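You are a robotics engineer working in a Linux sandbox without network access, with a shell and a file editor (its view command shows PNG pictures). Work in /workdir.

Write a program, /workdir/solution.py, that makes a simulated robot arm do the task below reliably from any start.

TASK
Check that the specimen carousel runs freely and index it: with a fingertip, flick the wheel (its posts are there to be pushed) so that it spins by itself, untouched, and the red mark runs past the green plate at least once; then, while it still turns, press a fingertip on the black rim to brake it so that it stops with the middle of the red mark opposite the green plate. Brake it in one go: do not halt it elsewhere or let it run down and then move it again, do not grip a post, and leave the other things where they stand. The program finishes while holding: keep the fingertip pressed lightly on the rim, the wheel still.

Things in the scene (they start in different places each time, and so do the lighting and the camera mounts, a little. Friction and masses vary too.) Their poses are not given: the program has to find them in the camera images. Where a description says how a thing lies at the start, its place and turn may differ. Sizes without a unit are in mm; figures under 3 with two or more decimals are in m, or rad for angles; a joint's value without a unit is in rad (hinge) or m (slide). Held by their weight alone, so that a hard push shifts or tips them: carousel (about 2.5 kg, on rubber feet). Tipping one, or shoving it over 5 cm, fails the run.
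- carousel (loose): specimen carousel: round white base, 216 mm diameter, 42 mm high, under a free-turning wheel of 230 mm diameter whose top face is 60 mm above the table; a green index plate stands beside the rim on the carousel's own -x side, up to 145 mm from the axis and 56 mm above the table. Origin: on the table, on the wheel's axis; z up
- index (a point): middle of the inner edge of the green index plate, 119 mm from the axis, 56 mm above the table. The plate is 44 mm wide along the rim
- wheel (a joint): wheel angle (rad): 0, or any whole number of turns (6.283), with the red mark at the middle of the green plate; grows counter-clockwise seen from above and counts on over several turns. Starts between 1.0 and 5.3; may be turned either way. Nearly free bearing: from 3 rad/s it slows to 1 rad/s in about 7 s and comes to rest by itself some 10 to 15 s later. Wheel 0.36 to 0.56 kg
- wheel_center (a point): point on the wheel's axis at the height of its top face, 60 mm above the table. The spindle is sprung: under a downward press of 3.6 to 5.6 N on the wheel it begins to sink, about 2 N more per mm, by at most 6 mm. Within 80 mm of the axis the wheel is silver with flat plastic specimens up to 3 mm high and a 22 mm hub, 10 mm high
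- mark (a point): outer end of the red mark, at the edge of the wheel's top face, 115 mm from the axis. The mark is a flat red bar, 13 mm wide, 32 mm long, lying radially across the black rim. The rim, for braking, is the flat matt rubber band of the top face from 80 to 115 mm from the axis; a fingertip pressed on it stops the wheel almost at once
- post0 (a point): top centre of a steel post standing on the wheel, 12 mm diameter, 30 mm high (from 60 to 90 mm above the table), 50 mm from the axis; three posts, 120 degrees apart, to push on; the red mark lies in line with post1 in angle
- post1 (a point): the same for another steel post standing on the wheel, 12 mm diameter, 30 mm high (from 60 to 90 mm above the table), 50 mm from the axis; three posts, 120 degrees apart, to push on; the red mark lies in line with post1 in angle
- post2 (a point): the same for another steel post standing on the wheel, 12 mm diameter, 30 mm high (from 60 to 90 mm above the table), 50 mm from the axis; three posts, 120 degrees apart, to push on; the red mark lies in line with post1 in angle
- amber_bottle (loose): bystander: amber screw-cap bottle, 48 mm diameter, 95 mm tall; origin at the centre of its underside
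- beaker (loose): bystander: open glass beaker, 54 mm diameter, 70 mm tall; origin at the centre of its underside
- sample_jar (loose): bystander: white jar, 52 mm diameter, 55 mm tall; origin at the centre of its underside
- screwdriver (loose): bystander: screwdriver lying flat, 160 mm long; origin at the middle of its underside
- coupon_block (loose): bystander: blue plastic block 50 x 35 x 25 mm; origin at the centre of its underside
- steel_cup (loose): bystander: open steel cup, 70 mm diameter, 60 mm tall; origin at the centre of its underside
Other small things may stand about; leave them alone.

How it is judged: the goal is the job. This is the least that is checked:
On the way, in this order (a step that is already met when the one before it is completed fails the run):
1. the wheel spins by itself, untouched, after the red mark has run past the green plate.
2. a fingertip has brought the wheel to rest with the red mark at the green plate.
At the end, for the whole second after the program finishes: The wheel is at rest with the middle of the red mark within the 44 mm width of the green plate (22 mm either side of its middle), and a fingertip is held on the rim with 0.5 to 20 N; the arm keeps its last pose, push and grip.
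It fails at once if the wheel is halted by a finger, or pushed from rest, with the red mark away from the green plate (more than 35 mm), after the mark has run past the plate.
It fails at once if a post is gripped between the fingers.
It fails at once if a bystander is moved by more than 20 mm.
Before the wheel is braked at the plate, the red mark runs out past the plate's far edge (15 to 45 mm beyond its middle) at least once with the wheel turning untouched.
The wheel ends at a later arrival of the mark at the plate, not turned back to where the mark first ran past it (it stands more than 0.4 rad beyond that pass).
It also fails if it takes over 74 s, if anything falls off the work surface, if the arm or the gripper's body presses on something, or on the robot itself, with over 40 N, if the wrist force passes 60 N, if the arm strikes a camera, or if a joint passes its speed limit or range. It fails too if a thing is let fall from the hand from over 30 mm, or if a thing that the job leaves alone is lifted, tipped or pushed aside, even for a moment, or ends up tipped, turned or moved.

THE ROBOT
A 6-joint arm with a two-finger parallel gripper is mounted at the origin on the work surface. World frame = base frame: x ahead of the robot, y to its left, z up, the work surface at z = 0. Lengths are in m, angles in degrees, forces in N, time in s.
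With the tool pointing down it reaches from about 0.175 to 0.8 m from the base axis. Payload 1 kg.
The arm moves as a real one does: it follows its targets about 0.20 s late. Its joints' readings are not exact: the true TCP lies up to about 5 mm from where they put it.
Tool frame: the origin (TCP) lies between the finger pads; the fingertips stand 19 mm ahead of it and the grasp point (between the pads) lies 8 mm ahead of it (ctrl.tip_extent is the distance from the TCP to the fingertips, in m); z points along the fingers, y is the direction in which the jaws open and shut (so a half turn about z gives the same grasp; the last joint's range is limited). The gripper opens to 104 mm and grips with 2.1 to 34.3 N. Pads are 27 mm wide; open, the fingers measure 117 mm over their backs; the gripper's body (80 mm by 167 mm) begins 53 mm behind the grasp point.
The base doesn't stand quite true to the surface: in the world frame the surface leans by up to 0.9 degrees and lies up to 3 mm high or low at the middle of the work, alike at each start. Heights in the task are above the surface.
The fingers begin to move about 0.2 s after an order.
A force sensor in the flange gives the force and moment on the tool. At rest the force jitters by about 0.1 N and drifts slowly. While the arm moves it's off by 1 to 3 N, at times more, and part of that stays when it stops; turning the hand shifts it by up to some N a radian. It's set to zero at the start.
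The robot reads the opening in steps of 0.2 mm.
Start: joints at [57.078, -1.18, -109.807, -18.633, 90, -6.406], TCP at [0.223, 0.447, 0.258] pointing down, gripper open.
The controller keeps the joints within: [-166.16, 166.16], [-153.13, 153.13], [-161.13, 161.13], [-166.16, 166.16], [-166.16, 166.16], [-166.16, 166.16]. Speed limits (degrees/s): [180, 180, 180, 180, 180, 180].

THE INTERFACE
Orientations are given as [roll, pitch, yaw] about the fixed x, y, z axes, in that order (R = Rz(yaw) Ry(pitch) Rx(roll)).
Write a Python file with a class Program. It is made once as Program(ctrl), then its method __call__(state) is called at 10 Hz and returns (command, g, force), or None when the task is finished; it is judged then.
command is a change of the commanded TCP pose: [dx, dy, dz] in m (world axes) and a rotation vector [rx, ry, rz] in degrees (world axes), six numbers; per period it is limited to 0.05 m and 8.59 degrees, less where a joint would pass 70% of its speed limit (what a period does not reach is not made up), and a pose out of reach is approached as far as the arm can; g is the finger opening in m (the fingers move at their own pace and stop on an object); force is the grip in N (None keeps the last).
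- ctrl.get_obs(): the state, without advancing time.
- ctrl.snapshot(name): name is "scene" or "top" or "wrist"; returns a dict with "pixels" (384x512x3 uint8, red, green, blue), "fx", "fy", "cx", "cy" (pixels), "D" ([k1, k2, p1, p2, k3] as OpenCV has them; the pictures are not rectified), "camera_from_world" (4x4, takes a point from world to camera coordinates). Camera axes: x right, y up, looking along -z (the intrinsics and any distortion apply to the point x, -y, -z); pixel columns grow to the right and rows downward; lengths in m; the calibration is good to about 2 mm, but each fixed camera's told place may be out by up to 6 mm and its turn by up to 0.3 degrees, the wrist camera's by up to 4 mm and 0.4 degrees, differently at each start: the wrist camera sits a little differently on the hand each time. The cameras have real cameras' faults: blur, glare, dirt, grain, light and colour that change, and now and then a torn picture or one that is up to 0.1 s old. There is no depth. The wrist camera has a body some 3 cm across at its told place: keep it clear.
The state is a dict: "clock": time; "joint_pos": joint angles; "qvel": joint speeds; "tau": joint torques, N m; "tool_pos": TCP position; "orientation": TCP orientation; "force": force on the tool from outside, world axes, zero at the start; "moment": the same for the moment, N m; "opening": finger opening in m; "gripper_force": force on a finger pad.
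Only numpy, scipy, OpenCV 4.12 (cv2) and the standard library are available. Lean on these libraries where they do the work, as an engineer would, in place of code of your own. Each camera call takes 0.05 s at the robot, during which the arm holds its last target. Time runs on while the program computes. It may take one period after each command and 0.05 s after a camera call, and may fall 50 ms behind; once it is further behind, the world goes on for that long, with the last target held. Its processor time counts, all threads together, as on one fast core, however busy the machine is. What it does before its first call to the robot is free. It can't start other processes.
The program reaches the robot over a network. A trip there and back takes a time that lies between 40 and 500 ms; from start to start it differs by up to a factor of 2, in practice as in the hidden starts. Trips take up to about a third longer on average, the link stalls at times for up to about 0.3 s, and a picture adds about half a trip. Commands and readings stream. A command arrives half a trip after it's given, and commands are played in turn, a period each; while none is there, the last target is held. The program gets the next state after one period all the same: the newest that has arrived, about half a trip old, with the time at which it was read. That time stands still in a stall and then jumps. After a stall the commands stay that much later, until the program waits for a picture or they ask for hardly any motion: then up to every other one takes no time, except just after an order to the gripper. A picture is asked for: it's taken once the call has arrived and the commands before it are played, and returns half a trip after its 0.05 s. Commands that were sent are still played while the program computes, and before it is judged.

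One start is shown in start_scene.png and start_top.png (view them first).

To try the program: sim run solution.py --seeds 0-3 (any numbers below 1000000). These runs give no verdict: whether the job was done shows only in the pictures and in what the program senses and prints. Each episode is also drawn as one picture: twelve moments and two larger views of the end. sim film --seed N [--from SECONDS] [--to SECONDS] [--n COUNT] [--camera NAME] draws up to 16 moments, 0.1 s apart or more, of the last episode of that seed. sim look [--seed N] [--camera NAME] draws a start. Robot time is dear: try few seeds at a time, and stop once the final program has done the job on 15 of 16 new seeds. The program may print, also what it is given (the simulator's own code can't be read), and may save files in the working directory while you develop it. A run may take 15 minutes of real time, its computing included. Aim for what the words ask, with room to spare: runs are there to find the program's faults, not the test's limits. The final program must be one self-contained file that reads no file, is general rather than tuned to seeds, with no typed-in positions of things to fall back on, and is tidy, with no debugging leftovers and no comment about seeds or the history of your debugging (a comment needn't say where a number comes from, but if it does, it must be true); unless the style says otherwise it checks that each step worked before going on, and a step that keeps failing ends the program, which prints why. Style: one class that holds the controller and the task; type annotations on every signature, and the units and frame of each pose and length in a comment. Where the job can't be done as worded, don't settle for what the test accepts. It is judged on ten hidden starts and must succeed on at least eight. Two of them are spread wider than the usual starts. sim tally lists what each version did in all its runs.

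View /workdir/start_scene.png

View /workdir/start_top.png

```bash
cd /workdir; ls -la; sim --help; sim run --help; sim look --help; sim film --help; nproc; python3 -V
```

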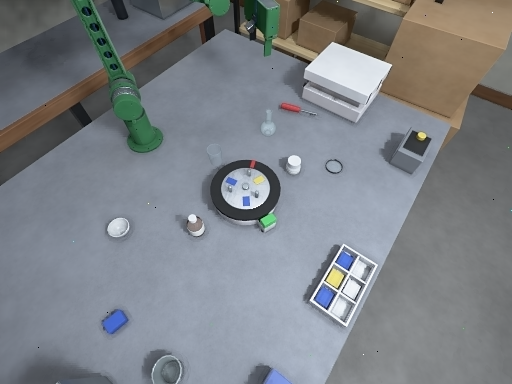

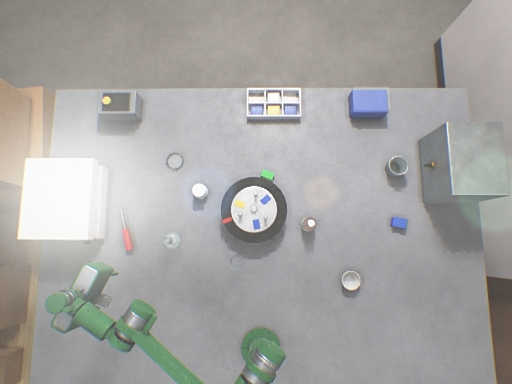

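```text
total 456
drwxr-xr-x  3 agent agent   4096 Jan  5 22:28 .
drwxr-xr-x 23 root  root    4096 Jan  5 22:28 ..
drwxr-xr-x  2 agent agent   4096 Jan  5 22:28 pics
-rw-r--r--  1 agent agent 212020 Jan  1  1970 start_scene.png
-rw-r--r--  1 agent agent 241632 Jan  1  1970 start_top.png
usage: sim [-h] {run,look,film,tally} ...

positional arguments:
  {run,look,film,tally}

options:
  -h, --help            show this help message and exit
usage: sim run [-h] [--seeds SEEDS] [--film] program

positional arguments:
  program

options:
  -h, --help     show this help message and exit
  --seeds SEEDS
  --film
usage: sim look [-h] [--seed SEED] [--camera CAMERA]

options:
  -h, --help       show this help message and exit
  --seed SEED
  --camera CAMERA
usage: sim film [-h] [--seed SEED] [--from START] [--to STOP] [--n N]
                [--camera CAMERA]

options:
  -h, --help       show this help message and exit
  --seed SEED
  --from START
  --to STOP
  --n N
  --camera CAMERA
4
Python 3.13.15
```

```bash
cd /workdir; for s in 1 2 3; do sim look --seed $s; done; sim look --seed 1 --camera wrist; ls pics; sim tally
```

```text
picture: /workdir/pics/look_1.png
picture: /workdir/pics/look_2.png
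picture: /workdir/pics/look_3.png
picture: /workdir/pics/look_4.png
look_1.png
look_2.png
look_3.png
look_4.png
no runs yet
```

View /workdir/pics/look_1.png

View /workdir/pics/look_2.png

View /workdir/pics/look_3.png

View /workdir/pics/look_4.png

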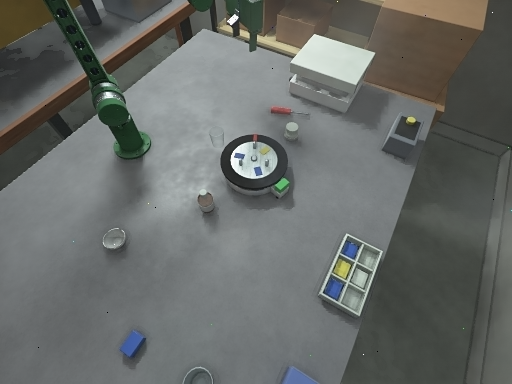

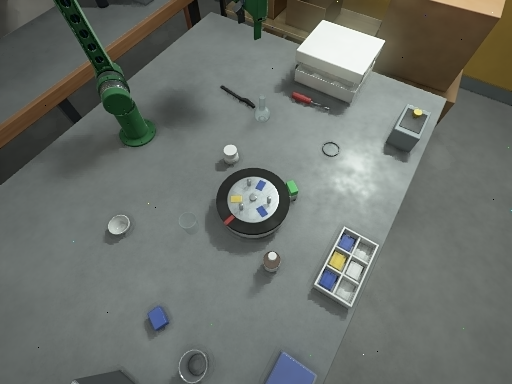

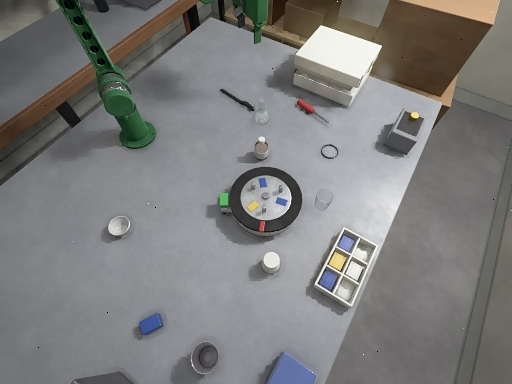

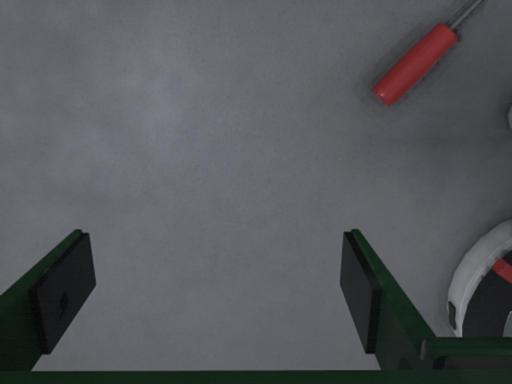

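```bash
cd /workdir; mkdir -p data; cat > probe0.py <<'E'
import numpy as np, pickle, glob, time
np.set_printoptions(precision=4,suppress=True,linewidth=150)
class Program:
    def __init__(s,ctrl):
        s.c=ctrl; s.n=0
    def __call__(s,st):
        s.n+=1
        print(s.n,st['clock'],s.c.get_obs()['clock'])
        if s.n==3:
            d={}
            for k in ['top','scene','wrist']:
                d[k]=s.c.snapshot(k); print(k,s.c.get_obs()['clock'])
            n=len(glob.glob('/workdir/data/p0_*'))
            if n==0:
                print(st,s.c.tip_extent,[a for a in dir(s.c) if a[0]!='_'])
                for k in d: print(k,{a:b for a,b in d[k].items() if a!='pixels'})
            d['st']=st
            pickle.dump(d,open('/workdir/data/p0_%d.pkl'%(int(d['top']['pixels'].sum())),'wb'))
        if s.n>7: return None
        return [0]*6,0.104,None
E
sim run probe0.py --seeds 0-3; sim tally
```

```text
seed 0: ran (2.61 s)
  peaks (forces smoothed over 0.04 s; joint_speed as a share of its limit): {'wrist_N': 0.01, 'joint_speed': 0.0}
  printed:
    1 0.0 0.0
    2 0.0667 0.0667
    3 0.1583 0.1583
    top 0.375
    scene 0.525
    wrist 0.6917
    4 0.7833 0.7833
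    5 0.8833 0.8833
    6 0.9833 0.9833
    7 1.0917 1.0917
    8 1.175 1.175
seed 1: ran (2.57 s)
  peaks (forces smoothed over 0.04 s; joint_speed as a share of its limit): {'wrist_N': 0.01, 'joint_speed': 0.0}
  printed:
    1 0.0 0.0
    2 0.0667 0.0667
    3 0.1583 0.1583
    top 0.3167
    scene 0.5
    wrist 0.6667
    4 0.775 0.775
    5 0.8833 0.8833
    6 0.9833 0.9833
    7 1.0833 1.0833
    8 1.175 1.175
seed 2: ran (2.62 s)
  peaks (forces smoothed over 0.04 s; joint_speed as a share of its limit): {'wrist_N': 0.01, 'joint_speed': 0.0}
  printed:
    1 0.0 0.0
    2 0.0333 0.0333
    3 0.0333 0.0333
    top 0.4167
    scene 0.5667
    wrist 0.7417
    4 0.8417 0.8417
    5 0.9333 0.9333
    6 1.0333 1.0333
    7 1.1417 1.1417
    8 1.2333 1.2333
seed 3: ran (2.47 s)
  peaks (forces smoothed over 0.04 s; joint_speed as a share of its limit): {'wrist_N': 0.01, 'joint_speed': 0.0}
  printed:
    1 0.0 0.0
    2 0.075 0.075
    3 0.1667 0.1667
    top 0.3167
    scene 0.4583
    wrist 0.5833
    {'clock': 0.1667, 'joint_pos': array([  56.9584,   -1.1799, -109.8086,  -18.3421,   90.0912,   -6.4088]), 'qvel': array([-0.0302, -0.0401, -0.0819,  0.0088,  0.0207,  0.0747]), 'tau': array([ -0.0063, -10.658 ,  10.1383,  -1.882 ,  -0.0076,   0.0089]), 'tool_pos': array([0.2234, 0.4463, 0.2567]), 'orientation': array([-179.8774,    0.2747,   63.3672]), 'force': array([-0.2186, -0.0669, -0.0509]), 'moment': array([ 0.0045, -0.0052,  0.0168]), 'gripper_force': 0.0, 'opening': 0.103819} 0.019 ['PlanningError', 'get_obs', 'snapshot', 'tip_extent']
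    top {'fx': 348.048, 'fy': 347.568, 'cx': 253.94, 'cy': 191.628, 'D': array([-0.0553,  0.0612, -0.0003,  0.0012, -0.0208]), 'camera_from_world': array([[ 0.0232, -0.9996, -0.0187,  0.0088],
           [ 0.9869,  0.02  ,  0.1601, -0.5266],
           [-0.1597, -0.0222,  0.9869, -1.1866],
           [ 0.    ,  0.    ,  0.    ,  1.    ]])}
    scene {'fx': 278.93333333333334, 'fy': 278.93333333333334, 'cx': 255.76666666666668, 'cy': 191.76666666666668, 'D': array([0., 0., 0., 0., 0.]), 'camera_from_world': array([[ 0.8463,  0.5326,  0.0097, -0.4539],
           [-0.4676,  0.734 ,  0.4926,  0.221 ],
           [ 0.2552, -0.4214,  0.8702, -1.0715],
           [ 0.    ,  0.    ,  0.    ,  1.    ]])}
    wrist {'fx': 392.672, 'fy': 392.672, 'cx': 253.036, 'cy': 173.66, 'D': array([0., 0., 0., 0., 0.]), 'camera_from_world': array([[ 0.8938, -0.4484, -0.0025, -0.0102],
           [ 0.4258,  0.8504, -0.309 , -0.4337],
           [ 0.1407,  0.2752,  0.951 , -0.5457],
           [ 0.    ,  0.    ,  0.    ,  1.    ]])}
    4 0.6833 0.6833
    5 0.7917 0.7917
    6 0.8917 0.8917
    7 0.9917 0.9917
    8 1.0917 1.0917
seed 0 drawn, picture: /workdir/pics/film_4_0.png
seed 1 drawn, picture: /workdir/pics/film_4_1.png
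seed 2 drawn, picture: /workdir/pics/film_4_2.png
seed 3 drawn, picture: /workdir/pics/film_4_3.png
4 run
version 1, probe0.py: 4 runs, on seeds 0-3; peak wrist force 0 N, highest fall 0 mm, largest shift of a thing to be left alone 0 mm
The program as it stands hasn't run.
```

```bash
cd /workdir; ls data; cat > a.py <<'E'
import numpy as np,pickle,glob,cv2
from scipy.spatial.transform import Rotation as R
np.set_printoptions(precision=4,suppress=True,linewidth=150)
ims=[]
for f in glob.glob('data/p0_*'):
    d=pickle.load(open(f,'rb')); st=d['st']
    T=np.eye(4);T[:3,:3]=R.from_euler('xyz',st['orientation'],degrees=True).as_matrix();T[:3,3]=st['tool_pos']
    print(f,st['tool_pos'],st['orientation'],st['joint_pos'])
    print((np.linalg.inv(T)@np.linalg.inv(d['wrist']['camera_from_world']))[:3])
    for k in ['top','scene']: print(k,np.linalg.inv(d[k]['camera_from_world'])[:3,3])
    ims.append(cv2.resize(d['top']['pixels'][110:290,150:370],None,fx=3,fy=3,interpolation=cv2.INTER_CUBIC))
cv2.imwrite('v.png',np.vstack([np.hstack(ims[:2]),np.hstack(ims[2:])])[...,::-1])
E
python3 a.py
```

View /workdir/v.png

View /workdir/pics/film_4_0.png

```text
p0_101938854.pkl
p0_75703390.pkl
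p0_78827076.pkl
p0_82993227.pkl
data/p0_78827076.pkl [0.2234 0.4463 0.2567] [-179.8774    0.2747   63.3672] [  56.9584   -1.1799 -109.8086  -18.3421   90.0912   -6.4088]
[[-0.0001  0.9525  0.3045  0.0814]
 [ 1.      0.      0.0004  0.0113]
 [ 0.0004  0.3045 -0.9525 -0.1286]]
top [ 0.33   -0.007   1.2555]
scene [ 0.761 -0.372  0.828]
data/p0_75703390.pkl [0.2234 0.4463 0.2567] [-179.8773    0.2771   63.3673] [  56.9585   -1.1787 -109.81    -18.3422   90.091    -6.4087]
[[-0.0001  0.9525  0.3044  0.0813]
 [ 1.      0.      0.0004  0.0113]
 [ 0.0004  0.3044 -0.9525 -0.1287]]
top [0.3169 0.0098 1.2548]
scene [ 0.7618 -0.3565  0.827 ]
data/p0_101938854.pkl [0.2234 0.4463 0.2567] [-179.8775    0.2748   63.3673] [  56.9585   -1.1798 -109.8087  -18.3421   90.0911   -6.4087]
[[-0.0001  0.9525  0.3045  0.0814]
 [ 1.      0.      0.0004  0.0113]
 [ 0.0004  0.3045 -0.9525 -0.1286]]
top [ 0.3056 -0.0071  1.2492]
scene [ 0.7454 -0.3838  0.8024]
data/p0_82993227.pkl [0.2234 0.4463 0.2567] [-179.8775    0.275    63.367 ] [  56.9585   -1.1798 -109.8089  -18.3422   90.0911   -6.4085]
[[-0.0001  0.9525  0.3045  0.0814]
 [ 1.      0.      0.0004  0.0113]
 [ 0.0004  0.3045 -0.9525 -0.1286]]
top [ 0.3232 -0.0174  1.2281]
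scene [ 0.7424 -0.3629  0.841 ]
```

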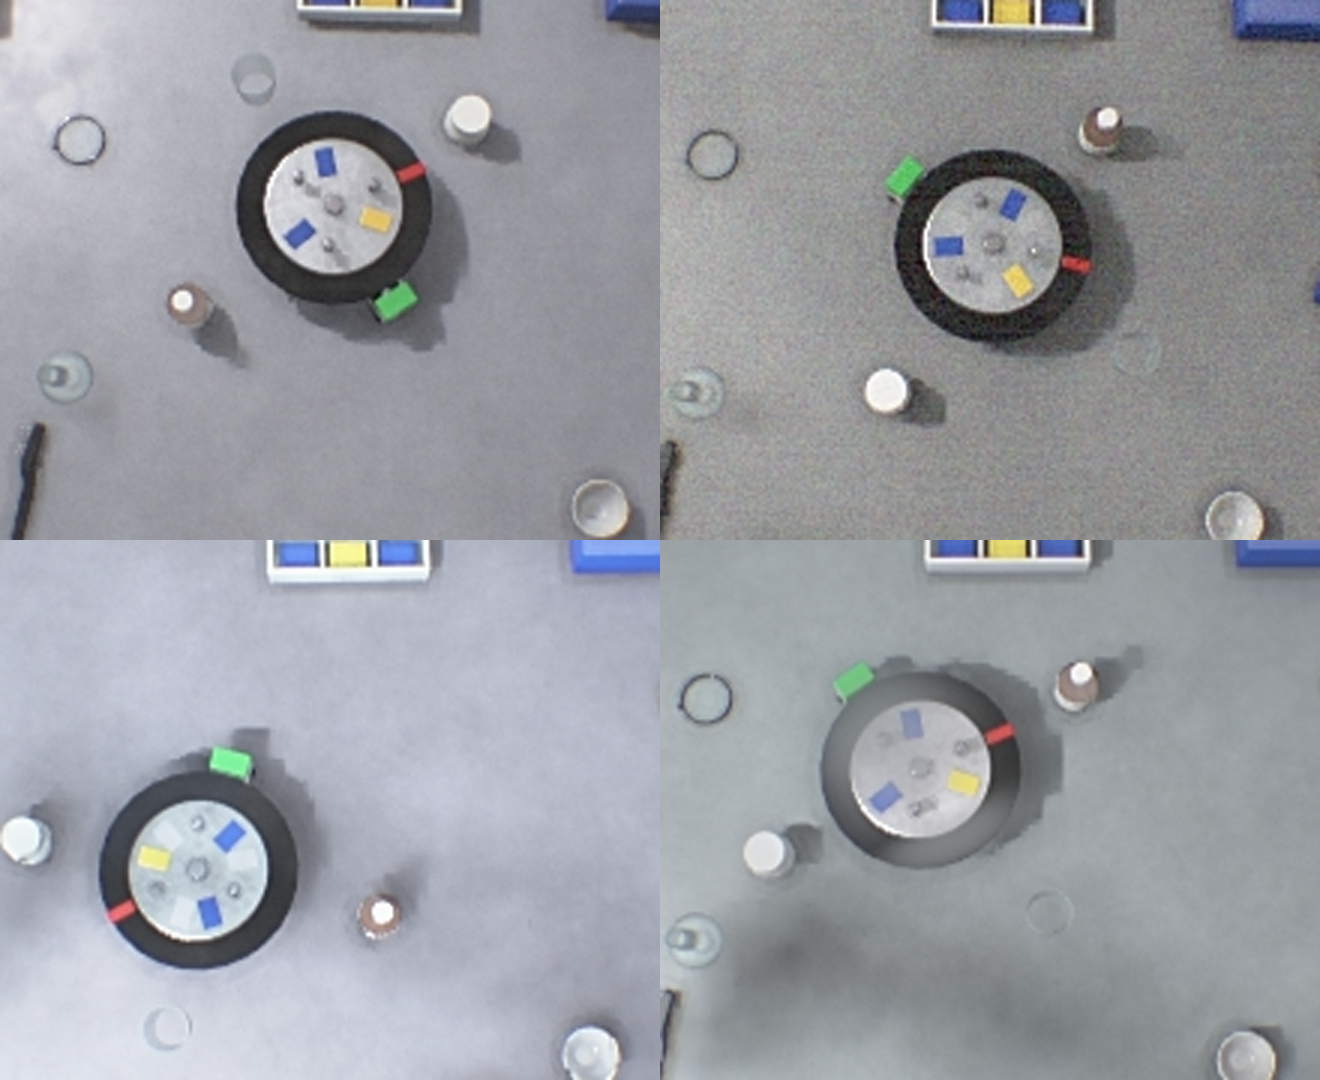

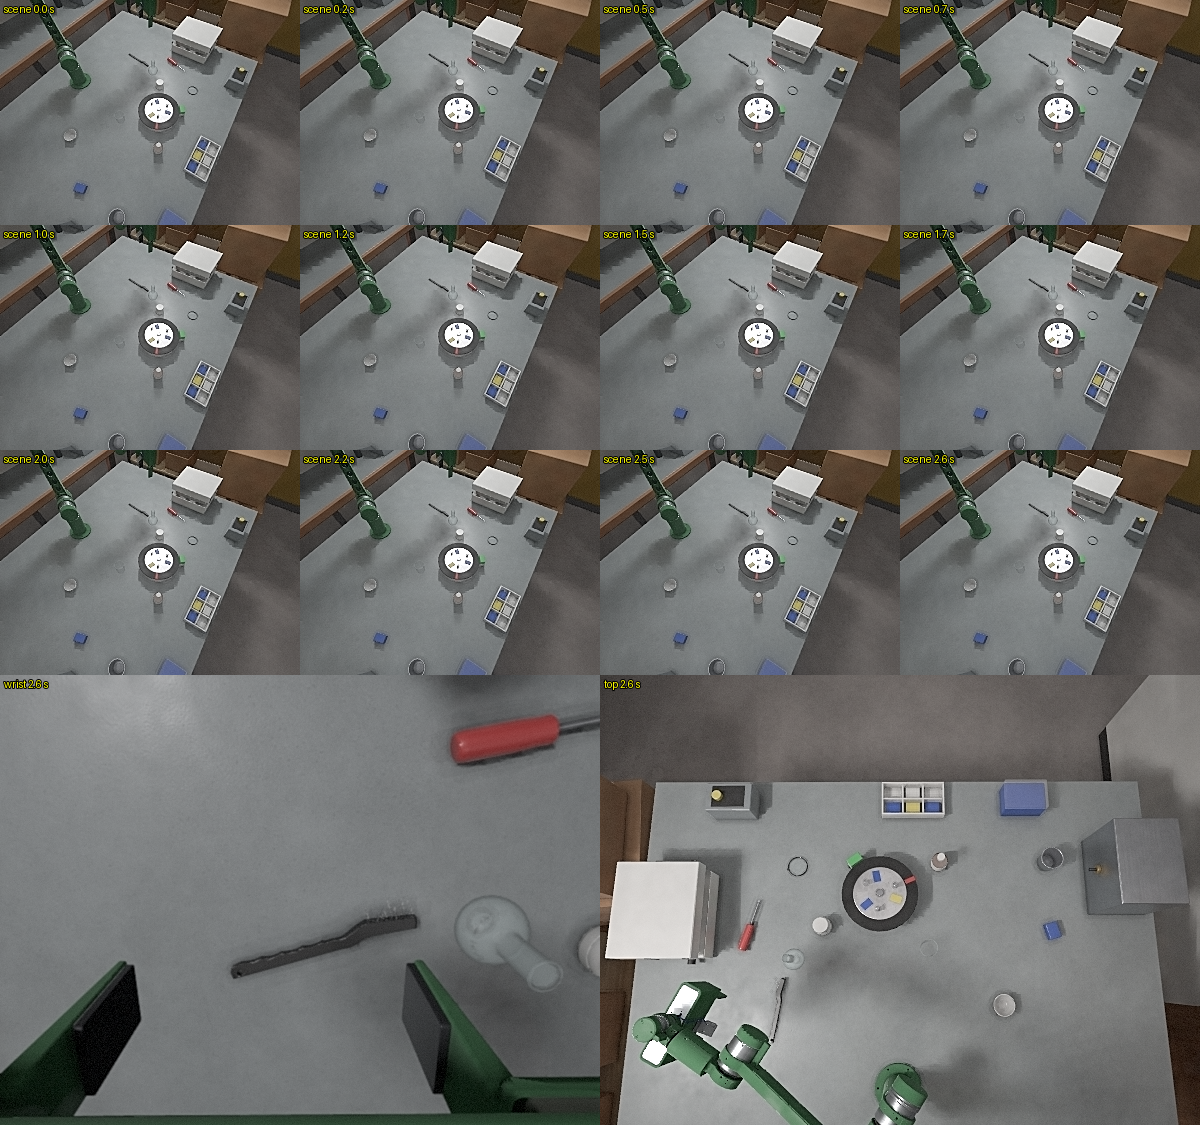

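```bash
cd /workdir; cat > solution.py <<'E'
"""Flick the specimen carousel, watch it coast, and brake it with the red mark at the green plate.

Unless a comment says otherwise: lengths are in m, angles in rad, times in s and forces in N;
positions are in the world (base) frame; a "bearing" is an angle about the wheel's axis,
counter-clockwise from world +x; a "yaw" is the direction of the tool's x axis, measured likewise,
with the tool pointing down; "travel" is how far the wheel has turned since before the flick.
"""
from typing import Any, Generator, Optional

import cv2
import numpy as np
from scipy.ndimage import gaussian_filter1d
from scipy.optimize import brentq, least_squares
from scipy.spatial.transform import Rotation

Command = tuple[list[float], float, Optional[float]]
Steps = Generator[Command, None, Any]
Shot = dict[str, Any]

TURN = 2 * np.pi
PERIOD = 0.1                # s between commands
EXPOSURE = 0.05             # s that a camera call takes at the robot
FIXED_CAMERAS = ("scene", "top")

# Carousel: heights in m above the table, radii in m from the wheel's axis.
WHEEL_Z = 0.060
PLATE_Z = 0.056
RIM_INNER, RIM_OUTER = 0.080, 0.115
MARK_BAND = (0.088, 0.110)
PLATE_BAND = (0.124, 0.140)
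POST_ORBIT = 0.050
BRAKE_RADIUS = 0.098

# Bearing friction expected before the wheel is watched: d(speed)/dt = -DRAG * speed - DRY.
DRAG = 0.136                # 1/s
DRY = 0.034                 # rad/s^2

# Fingertip heights in m above the wheel's top face.
SURVEY_HEIGHT = 0.200
CLEAR_HEIGHT = 0.050        # over the posts
FEEL_HEIGHT = 0.014
FLICK_HEIGHT = 0.016
HOVER_HEIGHT = 0.004
PRESS_HEIGHT = -0.0015

OPEN, SHUT = 0.104, 0.0     # m, finger opening
SURVEY_OFFSET = 0.040       # m from the wheel's axis to the TCP along tool x, for the wrist view
PUSH_OFFSET = 0.013         # m from the TCP to the axis of a post that touches a finger's back
RUN_UP = 0.25               # rad behind the post at which the flick begins
SQUARE_AT = 0.6             # rad of travel at which the finger's back faces along the post's path
SPEED_UP, CRUISE, LET_GO = 0.7, 0.3, 0.5    # s, phases of the flick
RELEASE_TRAVEL = 1.05       # rad, about where the post leaves the finger
MIN_FIRST_PASS = 1.9        # rad of travel to the plate, so that the mark passes it untouched
ARRIVAL_SPEED = 0.8         # rad/s wanted when the mark comes round to the plate again
MIN_BRAKE_SPEED = 0.45      # rad/s, slowest arrival worth waiting a further turn for
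BRAKE_RATE = 0.035          # m/s, descent on to the rim
ARM_LAG = 0.20              # s
BRAKE_LAG = 0.27            # s from the target's reaching the rim to the wheel's stopping, in effect
TOUCH_FORCE = 3.0           # N
HOLD_FORCE = (3.0, 8.0)     # N, range in which the last press is kept


class Program:
    """Holds the controller and carries out the task, one command per call."""

    def __init__(self, ctrl: Any) -> None:
        self.ctrl = ctrl
        self.state: dict[str, Any] = ctrl.get_obs()
        self.target = np.array(self.state["tool_pos"], float)   # commanded TCP, m, world
        self.attitude = self.measured_attitude()                # commanded tool axes, world
        self.opening = OPEN
        self.now = 0.0                  # s, robot clock, carried on through stalls of the link
        self.call_times: list[float] = []           # s that each camera call took
        self.views: dict[str, tuple[np.ndarray, float]] = {}    # camera: wheel xy, plate bearing
        self.centre = np.zeros(2)       # m, world xy of the wheel's axis as the arm must aim at it
        self.far_side = 0.0             # bearing that faces away from the tracking camera
        self.plate = 0.0                # bearing of the green plate
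        self.mark = 0.0                 # bearing of the red mark before the flick
        self.sense = 1                  # +1 to spin counter-clockwise, -1 clockwise
        self.first_pass = 0.0           # rad of travel at which the mark first meets the plate
        self.brake_bearing = 0.0
        self.brake_yaw = 0.0
        self.touch_z = WHEEL_Z + ctrl.tip_extent    # m, world z of the TCP with the tip on the rim
        self.release_time = 0.0         # s, robot clock
        self.coast = np.zeros(4)        # travel and speed at release_time, drag, dry friction
        self.steps = self.run()

    def __call__(self, state: dict[str, Any]) -> Optional[Command]:
        self.state = state
        self.now = max(self.now + PERIOD, state["clock"])
        try:
            return next(self.steps, None)
        except RuntimeError as reason:
            print(f"Stopped: {reason}")
            return None

    # ------------------------------------------------------------------ the task

    def run(self) -> Steps:
        """The whole job; a step that cannot be made to work raises RuntimeError."""
        yield from self.find_carousel()
        self.plan_spin()
        self.plan_brake()
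        yield from self.survey()
        yield from self.feel_rim()
        for _ in range(3):
            yield from self.flick()
            yield from self.move(self.brake_point(CLEAR_HEIGHT), self.brake_yaw)
            yield from self.move(self.brake_point(HOVER_HEIGHT), self.brake_yaw, speed=0.06)
            arrival = self.track()
            if arrival is not None:
                break
            print("The flick did not carry the mark to the plate.")
            yield from self.wait_for_rest()
            self.plan_spin()
        else:
            raise RuntimeError("three flicks failed to set the wheel spinning")
        yield from self.brake(arrival)
        yield from self.check_result()

    def find_carousel(self) -> Steps:
        """Find the wheel and the plate in each fixed camera, each by its own calibration."""
        for camera in FIXED_CAMERAS:
            sightings = []
            for _ in range(6):
                shot, _ = self.look(camera)
                ring = self.fit_ring(shot, self.search_ring(shot))
                plate = None if ring is None else self.plate_bearing(shot, ring[:2])
                if plate is not None:
                    sightings.append([*ring[:2], *(RIM_OUTER * self.unit(plate))])
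                agreed = self.consensus(sightings, 0.003)
                if agreed is not None:
                    if not self.views:
                        self.far_side = self.bearing(agreed[:2] - self.eye(shot)[:2])
                    self.views[camera] = (agreed[:2], self.bearing(agreed[2:]))
                    break
                yield from self.wait(PERIOD)
        if not self.views:
            raise RuntimeError("no fixed camera shows the carousel and its green plate")
        self.centre = np.mean([centre for centre, _ in self.views.values()], axis=0)
        self.plate = self.bearing(sum(self.unit(plate) for _, plate in self.views.values()))

    def plan_spin(self) -> None:
        """Choose the shorter way to the plate that leaves room for the flick."""
        angle = self.resting_angle()
        if angle is None:
            raise RuntimeError("the red mark cannot be seen")
        self.mark = self.plate + angle
        ways = [((-sense * angle) % TURN, sense) for sense in (1, -1)]
        self.first_pass, self.sense = min(way for way in ways if way[0] >= MIN_FIRST_PASS)

    def plan_brake(self) -> None:
        """Choose a spot on the rim where the hand hides neither the plate nor the way up to it."""
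        watched = self.plate - 0.3 * self.sense
        spots = self.far_side + np.array(sorted(np.linspace(-1.3, 1.3, 27), key=abs))
        self.brake_bearing = next(s for s in spots if abs(self.wrap(s - watched)) > 1.2)
        ahead = self.bearing(self.centre)
        self.brake_yaw = ahead + self.wrap(self.brake_bearing + np.pi / 2 - ahead, np.pi)

    def survey(self) -> Steps:
        """Measure the wheel's axis with the wrist camera, which shares the arm's own error."""
        xy = self.centre + SURVEY_OFFSET * self.unit(self.brake_yaw)
        yield from self.move(np.array([*xy, self.touch_z + SURVEY_HEIGHT]), self.brake_yaw)
        yield from self.settle()
        sightings = []
        for _ in range(8):
            shot, _ = self.look("wrist")
            ring = self.fit_ring(shot, self.centre)
            if ring is not None:
                eye = self.eye(shot)[:2]
                sightings.append(eye + (ring[:2] - eye) * RIM_INNER / ring[2])
            agreed = self.consensus(sightings, 0.002)
            if agreed is not None:
                self.centre = agreed
                return
        raise RuntimeError("the wrist camera does not find the wheel where it was seen")

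    def feel_rim(self) -> Steps:
        """Touch the resting wheel at the braking spot to learn the rim's height."""
        self.opening = SHUT
        yield from self.move(self.brake_point(CLEAR_HEIGHT + 0.01), self.brake_yaw)
        for _ in range(30):
            if self.state["opening"] < 0.002:
                break
            yield from self.wait(PERIOD)
        else:
            raise RuntimeError("the fingers do not shut")
        yield from self.move(self.brake_point(FEEL_HEIGHT), self.brake_yaw, speed=0.06)
        yield from self.settle()
        free = yield from self.mean_lift()
        while self.target[2] > self.touch_z - FEEL_HEIGHT:
            yield self.command(self.target - [0, 0, 0.0004])
            if self.state["force"][2] - free > TOUCH_FORCE:
                height = self.state["tool_pos"][2]
                if (yield from self.mean_lift()) - free > TOUCH_FORCE:
                    self.touch_z = height
                    return
        raise RuntimeError("the fingertip does not meet the rim")

    def flick(self) -> Steps:
        """Speed a post up with the back of one finger, then drop behind it and lift clear."""
        speed = self.launch_speed(self.first_pass + TURN - RELEASE_TRAVEL)
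        posts = self.mark + np.arange(3) * TURN / 3
        twists = self.wrap(posts + self.sense * SQUARE_AT - self.brake_yaw, np.pi)
        best = np.argmin(np.abs(twists))
        post, yaw = posts[best], self.brake_yaw + twists[best]
        push = self.unit(post + self.sense * (SQUARE_AT + np.pi / 2))

        def behind_post(travel: float, height: float) -> np.ndarray:
            xy = self.centre + POST_ORBIT * self.unit(post + self.sense * travel)
            return np.array([*(xy - PUSH_OFFSET * push), self.touch_z + height])

        yield from self.move(np.array([*self.target[:2], self.touch_z + CLEAR_HEIGHT]),
                             self.brake_yaw)
        yield from self.move(behind_post(-RUN_UP, CLEAR_HEIGHT), yaw)
        yield from self.settle()
        free = yield from self.mean_lift()
        for height in np.linspace(CLEAR_HEIGHT, FLICK_HEIGHT, 18):
            yield self.command(behind_post(-RUN_UP, height))
            if self.state["force"][2] - free > 2 * TOUCH_FORCE:
                yield from self.move(behind_post(-RUN_UP, CLEAR_HEIGHT), yaw)
                raise RuntimeError("the fingertip met something on its way down between the posts")
        yield from self.settle()

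        self.release_time = self.now + self.trip() + SPEED_UP + CRUISE + ARM_LAG
        self.coast = np.array([RELEASE_TRAVEL, speed, DRAG, DRY])
        phases = np.cumsum([0.0, SPEED_UP, CRUISE, LET_GO])
        travel = -RUN_UP
        for t in np.arange(PERIOD / 2, phases[-1], PERIOD):
            travel += PERIOD * np.interp(t, phases, [0.0, speed, speed, 0.0])
            height = np.interp(t + PERIOD / 2, phases[2:], [FLICK_HEIGHT, CLEAR_HEIGHT])
            yield self.command(behind_post(travel, height))

    def track(self) -> Optional[float]:
        """Watch the wheel coast until braking is near.

        Returns the robot time at which the mark is to be stopped at the plate, at least one turn
        after its first pass, or None if the wheel will not even bring the mark to the plate.
        """
        expected = self.coast.copy()
        cameras = list(self.views)
        times: list[float] = []
        travels: list[float] = []
        while self.now < max([self.release_time, *times]) + 6.0:
            angle, taken = self.wheel_angle(cameras[0])
            if angle is None:
                cameras.append(cameras.pop(0))
            else:
                guess, _ = self.coasting(self.coast, taken - self.release_time)
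                times.append(taken)
                travels.append(guess + self.wrap(self.first_pass + self.sense * angle - guess))
                self.fit_coast(np.array(times), np.array(travels), expected)
            if len(times) < 8:
                continue
            if self.reaches(self.first_pass - 0.2) is None:
                return None
            goal = self.first_pass + TURN
            while (later := self.reaches(goal + TURN)) and later[1] > MIN_BRAKE_SPEED:
                goal += TURN
            arrival = self.reaches(goal)
            if arrival is not None and arrival[0] - self.now < BRAKE_LAG + self.trip():
                arrival = later
            if arrival is None:
                if self.coasting(self.coast, self.now - self.release_time)[1] < 0.1:
                    raise RuntimeError("the wheel ran down before the mark came round again")
            elif arrival[0] - self.now < BRAKE_LAG + 2.5 * self.trip() + 0.65:
                return arrival[0]
        raise RuntimeError("the cameras lost the red mark")

    def brake(self, arrival: float) -> Steps:
        """Press on the rim so that the wheel stops at robot time `arrival`, and hold it lightly."""
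        contact = arrival - BRAKE_LAG - self.trip()
        lifts = []
        height = HOVER_HEIGHT
        while height > PRESS_HEIGHT:
            lifts.append(self.state["force"][2])
            height = np.clip(BRAKE_RATE * (contact - self.now - PERIOD), PRESS_HEIGHT, HOVER_HEIGHT)
            yield self.command(self.brake_point(height))
        free = np.median(lifts)
        for _ in range(8):
            yield from self.wait(ARM_LAG + self.trip() + PERIOD)
            force = (yield from self.mean_lift()) - free
            if HOLD_FORCE[0] <= force <= HOLD_FORCE[1]:
                print(f"Holding the rim with {force:.1f} N.")
                return
            yield self.command(self.target + [0, 0, 0.0005 * np.sign(force - HOLD_FORCE[0])])
        raise RuntimeError(f"the press on the rim does not settle (last {force:.1f} N)")

    def check_result(self) -> Steps:
        """Report where the mark stands; the wheel is not moved again, wherever that is."""
        offset = RIM_OUTER * self.sense * (yield from self.wait_for_rest())
        if abs(offset) > 0.022:
            raise RuntimeError(f"the mark stands {1000 * offset:+.0f} mm from the plate's middle")
        print(f"Done: wheel still, mark {1000 * offset:+.1f} mm from the plate's middle.")

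    def wait_for_rest(self) -> Steps:
        """Wait until the wheel is seen to stand still, and return its angle."""
        before = None
        for _ in range(8):
            angle = self.resting_angle()
            if angle is not None and before is not None and abs(self.wrap(angle - before)) < 0.015:
                return angle
            before = angle
            yield from self.wait(0.4)
        raise RuntimeError("the wheel was not seen to stand still")

    # ------------------------------------------------------------------ the coasting wheel

    @staticmethod
    def coasting(coast: np.ndarray, t: Any) -> tuple[Any, Any]:
        """Travel (rad) and speed (rad/s), t s after release, under viscous and dry friction."""
        start, speed, drag, dry = coast
        creep = dry / drag
        t = np.minimum(t, np.log1p(speed / creep) / drag)
        decay = np.exp(-drag * t)
        travel = start + (speed + creep) * (1 - decay) / drag - creep * t
        return travel, (speed + creep) * decay - creep

    def launch_speed(self, distance: float) -> float:
        """Speed (rad/s) that should leave ARRIVAL_SPEED after coasting `distance` rad."""
        arriving = np.array([distance, ARRIVAL_SPEED, DRAG, DRY])
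        launch = brentq(lambda t: self.coasting(arriving, t)[0], -30.0, 0.0)
        return float(self.coasting(arriving, launch)[1])

    def fit_coast(self, times: np.ndarray, travels: np.ndarray, expected: np.ndarray) -> None:
        """Fit the coasting model to the sightings; torn and stale pictures count for little."""
        spread = np.array([1.0, 1.0, 0.05, 0.015])

        def misfit(coast: np.ndarray) -> np.ndarray:
            errors = self.coasting(coast, times - self.release_time)[0] - travels
            return np.concatenate([errors / 0.025, (coast - expected) / spread])

        bounds = ([-np.inf, 0.0, 0.02, 0.003], [np.inf, 8.0, 0.6, 0.2])
        self.coast = least_squares(misfit, self.coast, bounds=bounds, x_scale=spread,
                                   loss="soft_l1", max_nfev=20).x

    def reaches(self, travel: float) -> Optional[tuple[float, float]]:
        """Robot time and speed (rad/s) at `travel`, or None if the wheel runs down before it."""
        t = np.arange(0.0, 40.0, 0.05)
        travels, speeds = self.coasting(self.coast, t)
        if travels[-1] <= travel:
            return None
        return self.release_time + np.interp(travel, travels, t), np.interp(travel, travels, speeds)

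    # ------------------------------------------------------------------ seeing

    def look(self, camera: str) -> tuple[Shot, float]:
        """A picture, and the robot time at which it was most likely taken."""
        asked = self.ctrl.get_obs()["clock"]
        shot = self.ctrl.snapshot(camera)
        self.state = self.ctrl.get_obs()
        self.now = self.state["clock"]
        self.call_times.append(self.now - asked)
        return shot, self.now - EXPOSURE - self.trip() / 2

    def trip(self) -> float:
        """Round trip of the link in s; a camera call takes one and a half, and the exposure."""
        return max(0.0, float(np.median(self.call_times)) - EXPOSURE) / 1.5

    def wheel_angle(self, camera: str) -> tuple[Optional[float], float]:
        """Counter-clockwise angle from plate to mark (None if hidden), and its robot time."""
        shot, taken = self.look(camera)
        centre, plate = self.views[camera]
        mark = self.colour_bearing(shot, centre, MARK_BAND, WHEEL_Z, channel=0, width=0.13)
        return (None if mark is None else self.wrap(mark - plate)), taken

    def resting_angle(self) -> Optional[float]:
        """The wheel's angle as three pictures of one camera agree on it, or None."""
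        for camera in self.views:
            sightings = []
            for _ in range(6):
                angle, _ = self.wheel_angle(camera)
                if angle is not None:
                    sightings.append(self.unit(angle))
                agreed = self.consensus(sightings, 0.03)
                if agreed is not None:
                    return self.bearing(agreed)
        return None

    def search_ring(self, shot: Shot) -> np.ndarray:
        """World xy within the arm's reach that looks most like a bright disc in a black ring."""
        cell = 0.004    # m per pixel of the plan view
        grid = np.stack(np.mgrid[0.0:0.9:cell, -0.7:0.7:cell], axis=-1)
        plan = self.sample(shot, grid, WHEEL_Z).mean(axis=2)
        half = round(RIM_OUTER / cell) + 3
        radius = cell * np.hypot(*np.mgrid[-half:half + 1, -half:half + 1])
        pattern = np.select([radius < RIM_INNER, radius < RIM_OUTER], [1.0, 0.0], 0.6)
        score = cv2.matchTemplate(plan, pattern.astype(np.float32), cv2.TM_CCOEFF_NORMED)
        contrast = cv2.matchTemplate(plan, pattern.astype(np.float32), cv2.TM_CCOEFF)
        score[contrast < 0.2 * contrast.max()] = 0.0
        row, column = np.unravel_index(np.argmax(score), score.shape)
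        return grid[row + half, column + half]

    def fit_ring(self, shot: Shot, centre: np.ndarray) -> Optional[np.ndarray]:
        """World x, y and radius of the rim's inner edge near `centre`, or None if it is absent."""
        rays = self.unit(np.linspace(0.0, TURN, 90, endpoint=False))
        ring = np.array([*centre, RIM_INNER])
        for reach in (0.024, 0.008):
            radii = ring[2] + np.arange(-reach, reach, 0.0004)
            points = ring[:2] + rays[:, None] * radii[:, None]
            grey = self.sample(shot, points, WHEEL_Z).mean(axis=2)
            slope = gaussian_filter1d(grey, 4, axis=1, order=1, mode="nearest")
            edge = points[np.arange(len(rays)), slope.argmin(axis=1)]
            fit = least_squares(lambda r: np.linalg.norm(edge - r[:2], axis=1) - r[2], ring,
                                loss="cauchy", f_scale=reach / 8)
            ring = fit.x
        is_round = np.mean(np.abs(fit.fun) < 0.002) > 0.6
        return ring if is_round and abs(ring[2] - RIM_INNER) < 0.006 else None

    def plate_bearing(self, shot: Shot, centre: np.ndarray) -> Optional[float]:
        """Bearing of the green plate about `centre` (world xy), or None."""
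        return self.colour_bearing(shot, centre, PLATE_BAND, PLATE_Z, channel=1, width=0.33)

    def colour_bearing(self, shot: Shot, centre: np.ndarray, band: tuple[float, float], z: float,
                       channel: int, width: float) -> Optional[float]:
        """Bearing of the patch, `width` rad wide in a band of radii, where `channel` dominates."""
        bearings, step = np.linspace(0.0, TURN, 720, endpoint=False, retstep=True)
        points = centre + self.unit(bearings)[:, None] * np.linspace(*band, 7)[:, None]
        colour = self.sample(shot, points, z).mean(axis=1)
        excess = colour[:, channel] - np.delete(colour, channel, axis=1).mean(axis=1)
        excess = gaussian_filter1d(excess - np.median(excess), width / 6 / step, mode="wrap")
        peak = np.argmax(excess)
        if excess[peak] < max(12.0, 6 * np.median(np.abs(excess))):
            return None
        offsets = self.wrap(bearings - bearings[peak])
        weights = np.clip(excess / excess[peak] - 0.3, 0.0, 0.4) * (np.abs(offsets) < 1.5 * width)
        return float(bearings[peak] + np.average(offsets, weights=weights))

    @staticmethod
    def sample(shot: Shot, xy: np.ndarray, z: float) -> np.ndarray:
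        """Colours of the picture at a 2-D array of world xy points at height z."""
        pose = np.asarray(shot["camera_from_world"])
        points = (xy.reshape(-1, 2) @ pose[:3, :2].T + z * pose[:3, 2] + pose[:3, 3]) * [1, -1, -1]
        lens = np.array([[shot["fx"], 0, shot["cx"]], [0, shot["fy"], shot["cy"]], [0, 0, 1]])
        pixels, _ = cv2.projectPoints(points, np.zeros(3), np.zeros(3), lens,
                                      np.asarray(shot["D"], float))
        return cv2.remap(shot["pixels"].astype(np.float32),
                         pixels.reshape(xy.shape).astype(np.float32), None, cv2.INTER_LINEAR,
                         borderMode=cv2.BORDER_REPLICATE)

    @staticmethod
    def eye(shot: Shot) -> np.ndarray:
        """World position of the camera that took the picture."""
        return np.linalg.inv(shot["camera_from_world"])[:3, 3]

    @staticmethod
    def consensus(sightings: list[Any], tolerance: float) -> Optional[np.ndarray]:
        """Mean of the vectors within `tolerance` of their median, if there are three or more."""
        if len(sightings) < 3:
            return None
        values = np.array(sightings)
        close = values[np.abs(values - np.median(values, axis=0)).max(axis=1) < tolerance]
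        return close.mean(axis=0) if len(close) >= 3 else None

    # ------------------------------------------------------------------ moving

    def brake_point(self, height: float) -> np.ndarray:
        """World TCP position with the fingertip `height` m above the braking spot."""
        xy = self.centre + BRAKE_RADIUS * self.unit(self.brake_bearing)
        return np.array([*xy, self.touch_z + height])

    def command(self, position: np.ndarray, twist: Optional[np.ndarray] = None) -> Command:
        """One period's order: TCP to `position` (world), turned by `twist` (world vector, rad)."""
        twist = np.zeros(3) if twist is None else twist
        shift = position - self.target
        self.target = position
        self.attitude = Rotation.from_rotvec(twist) * self.attitude
        return [*shift, *np.degrees(twist)], self.opening, None

    def move(self, position: np.ndarray, yaw: float, speed: float = 0.18) -> Steps:
        """Ease the TCP along a line to `position` (world) and `yaw`, at a mean `speed` in m/s."""
        start = self.target
        twist = (Rotation.from_euler("xyz", [np.pi, 0.0, yaw]) * self.attitude.inv()).as_rotvec()
        duration = max(0.4, np.linalg.norm(position - start) / speed, np.linalg.norm(twist) / 0.8)
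        shares = (1 - np.cos(np.linspace(0.0, np.pi, int(np.ceil(duration / PERIOD)) + 1))) / 2
        for share, gain in zip(shares[1:], np.diff(shares)):
            yield self.command(start + share * (position - start), gain * twist)

    def wait(self, duration: float) -> Steps:
        """Hold the target for `duration` s."""
        for _ in range(round(duration / PERIOD)):
            yield self.command(self.target)

    def settle(self) -> Steps:
        """Wait for the arm to stand at its target."""
        yield from self.wait(ARM_LAG + self.trip() + PERIOD)
        for _ in range(20):
            error = np.linalg.norm(self.state["tool_pos"] - self.target)
            if error < 0.004 and np.abs(self.state["qvel"]).max() < 1.0:
                return
            yield from self.wait(PERIOD)
        raise RuntimeError(f"the arm does not settle ({1000 * error:.0f} mm from its target)")

    def mean_lift(self) -> Steps:
        """Hold still and return the mean upward force on the tool."""
        lifts = []
        for _ in range(4):
            yield from self.wait(PERIOD)
            lifts.append(self.state["force"][2])
        return float(np.mean(lifts))

    def measured_attitude(self) -> Rotation:
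        """The tool's axes in the world frame, as last read."""
        return Rotation.from_euler("xyz", self.state["orientation"], degrees=True)

    # ------------------------------------------------------------------ plane geometry

    @staticmethod
    def unit(angle: Any) -> np.ndarray:
        """Unit xy vector(s) at `angle`."""
        return np.stack([np.cos(angle), np.sin(angle)], axis=-1)

    @staticmethod
    def bearing(vector: np.ndarray) -> float:
        """Angle of an xy vector."""
        return float(np.arctan2(vector[1], vector[0]))

    @staticmethod
    def wrap(angle: Any, span: float = TURN) -> Any:
        """`angle` brought within half a `span` of zero."""
        return (angle + span / 2) % span - span / 2
E
cat > devtail.py <<'E'

import pickle, time
_P=Program
class Program(_P):
    def __init__(s,ctrl):
        s.L=dict(st=[],shots=[],ev=[],fit=[])
        super().__init__(ctrl)
    def look(s,cam):
        shot,t=super().look(cam); s.L['shots'].append((cam,t,shot,dict(s.state))); return shot,t
    def fit_coast(s,t,tr,e):
        super().fit_coast(t,tr,e); s.L['fit'].append((t,tr,e,s.coast.copy()))
    def phase(s):
        g=s.steps; n=[]
        while g is not None and hasattr(g,'gi_code'): n.append(g.gi_code.co_name); g=g.gi_yieldfrom
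        return '/'.join(n[1:])
    def brake(s,a):
        s.L['arrival']=a
        print('arrive %.2f now %.2f speed %.2f trip %.3f'%(a,s.now,s.coasting(s.coast,a-s.release_time)[1],s.trip()),'coast',s.coast.round(3),'plan %.2f first %.2f'%(s.L['fit'][-1][2][1],s.first_pass))
        yield from super().brake(a)
    def __call__(s,st):
        r=super().__call__(st)
        s.L['st'].append((dict(st),s.now,s.target.copy(),s.phase()))
        if r is None:
            s.L['v']={k:v for k,v in s.__dict__.items() if k not in('ctrl','steps','L','attitude')}
            i=int(s.L['shots'][0][2]['pixels'].sum())%100000
            print('log',i,'centre',s.centre.round(4),{k:(((v[0]-s.centre)*1000).round(1),round(v[1],3)) for k,v in s.views.items()},'touch %.4f'%s.touch_z)
            pickle.dump(s.L,open('/workdir/data/r_%d.pkl'%i,'wb'))
        return r
E
cat > t0.py <<'E'
import numpy as np,pickle,glob,time
from solution import *
p=Program.__new__(Program)
for f in glob.glob('data/p0_*'):
    d=pickle.load(open(f,'rb'))
    for k in FIXED_CAMERAS:
        t=time.time();c=p.search_ring(d[k]);t1=time.time();r=p.fit_ring(d[k],c);t2=time.time()
        print(k,c,r,p.plate_bearing(d[k],r[:2]),p.colour_bearing(d[k],r[:2],MARK_BAND,WHEEL_Z,0,.13),round(t1-t,3),round(t2-t1,3),round(time.time()-t2,3))
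E
python3 t0.py
```

```text
scene [5.72000000e-01 1.11022302e-16] [0.57041451 0.00234539 0.07985116] 3.7701140292648025 5.1393207639183265 0.092 0.011 0.004
top [ 0.572 -0.004] [ 0.57231652 -0.00229621  0.08035635] 3.7346265832911136 5.142374714916705 0.052 0.01 0.004
scene [ 0.544 -0.024] [ 0.54109421 -0.02345453  0.08016318] 0.8995893225892515 4.492222010777147 0.039 0.012 0.005
top [ 0.548 -0.028] [ 0.54997444 -0.02719275  0.08085554] 0.9188592324466983 4.487851491646881 0.04 0.013 0.005
scene [0.452 0.132] [0.45045582 0.13470635 0.07979116] 5.989037336266733 2.059041764928885 0.038 0.011 0.005
top [0.448 0.144] [0.44560402 0.14286285 0.08026848] 5.998393028963781 2.0547078101203744 0.045 0.012 0.005
scene [0.556 0.056] [0.55438629 0.05680277 0.0813953 ] 0.6046845375006183 5.1249520765534164 0.043 0.015 0.005
top [0.564 0.052] [0.56472555 0.05425235 0.08021027] 0.6287902910304176 5.1267074930807714 0.044 0.013 0.004
```

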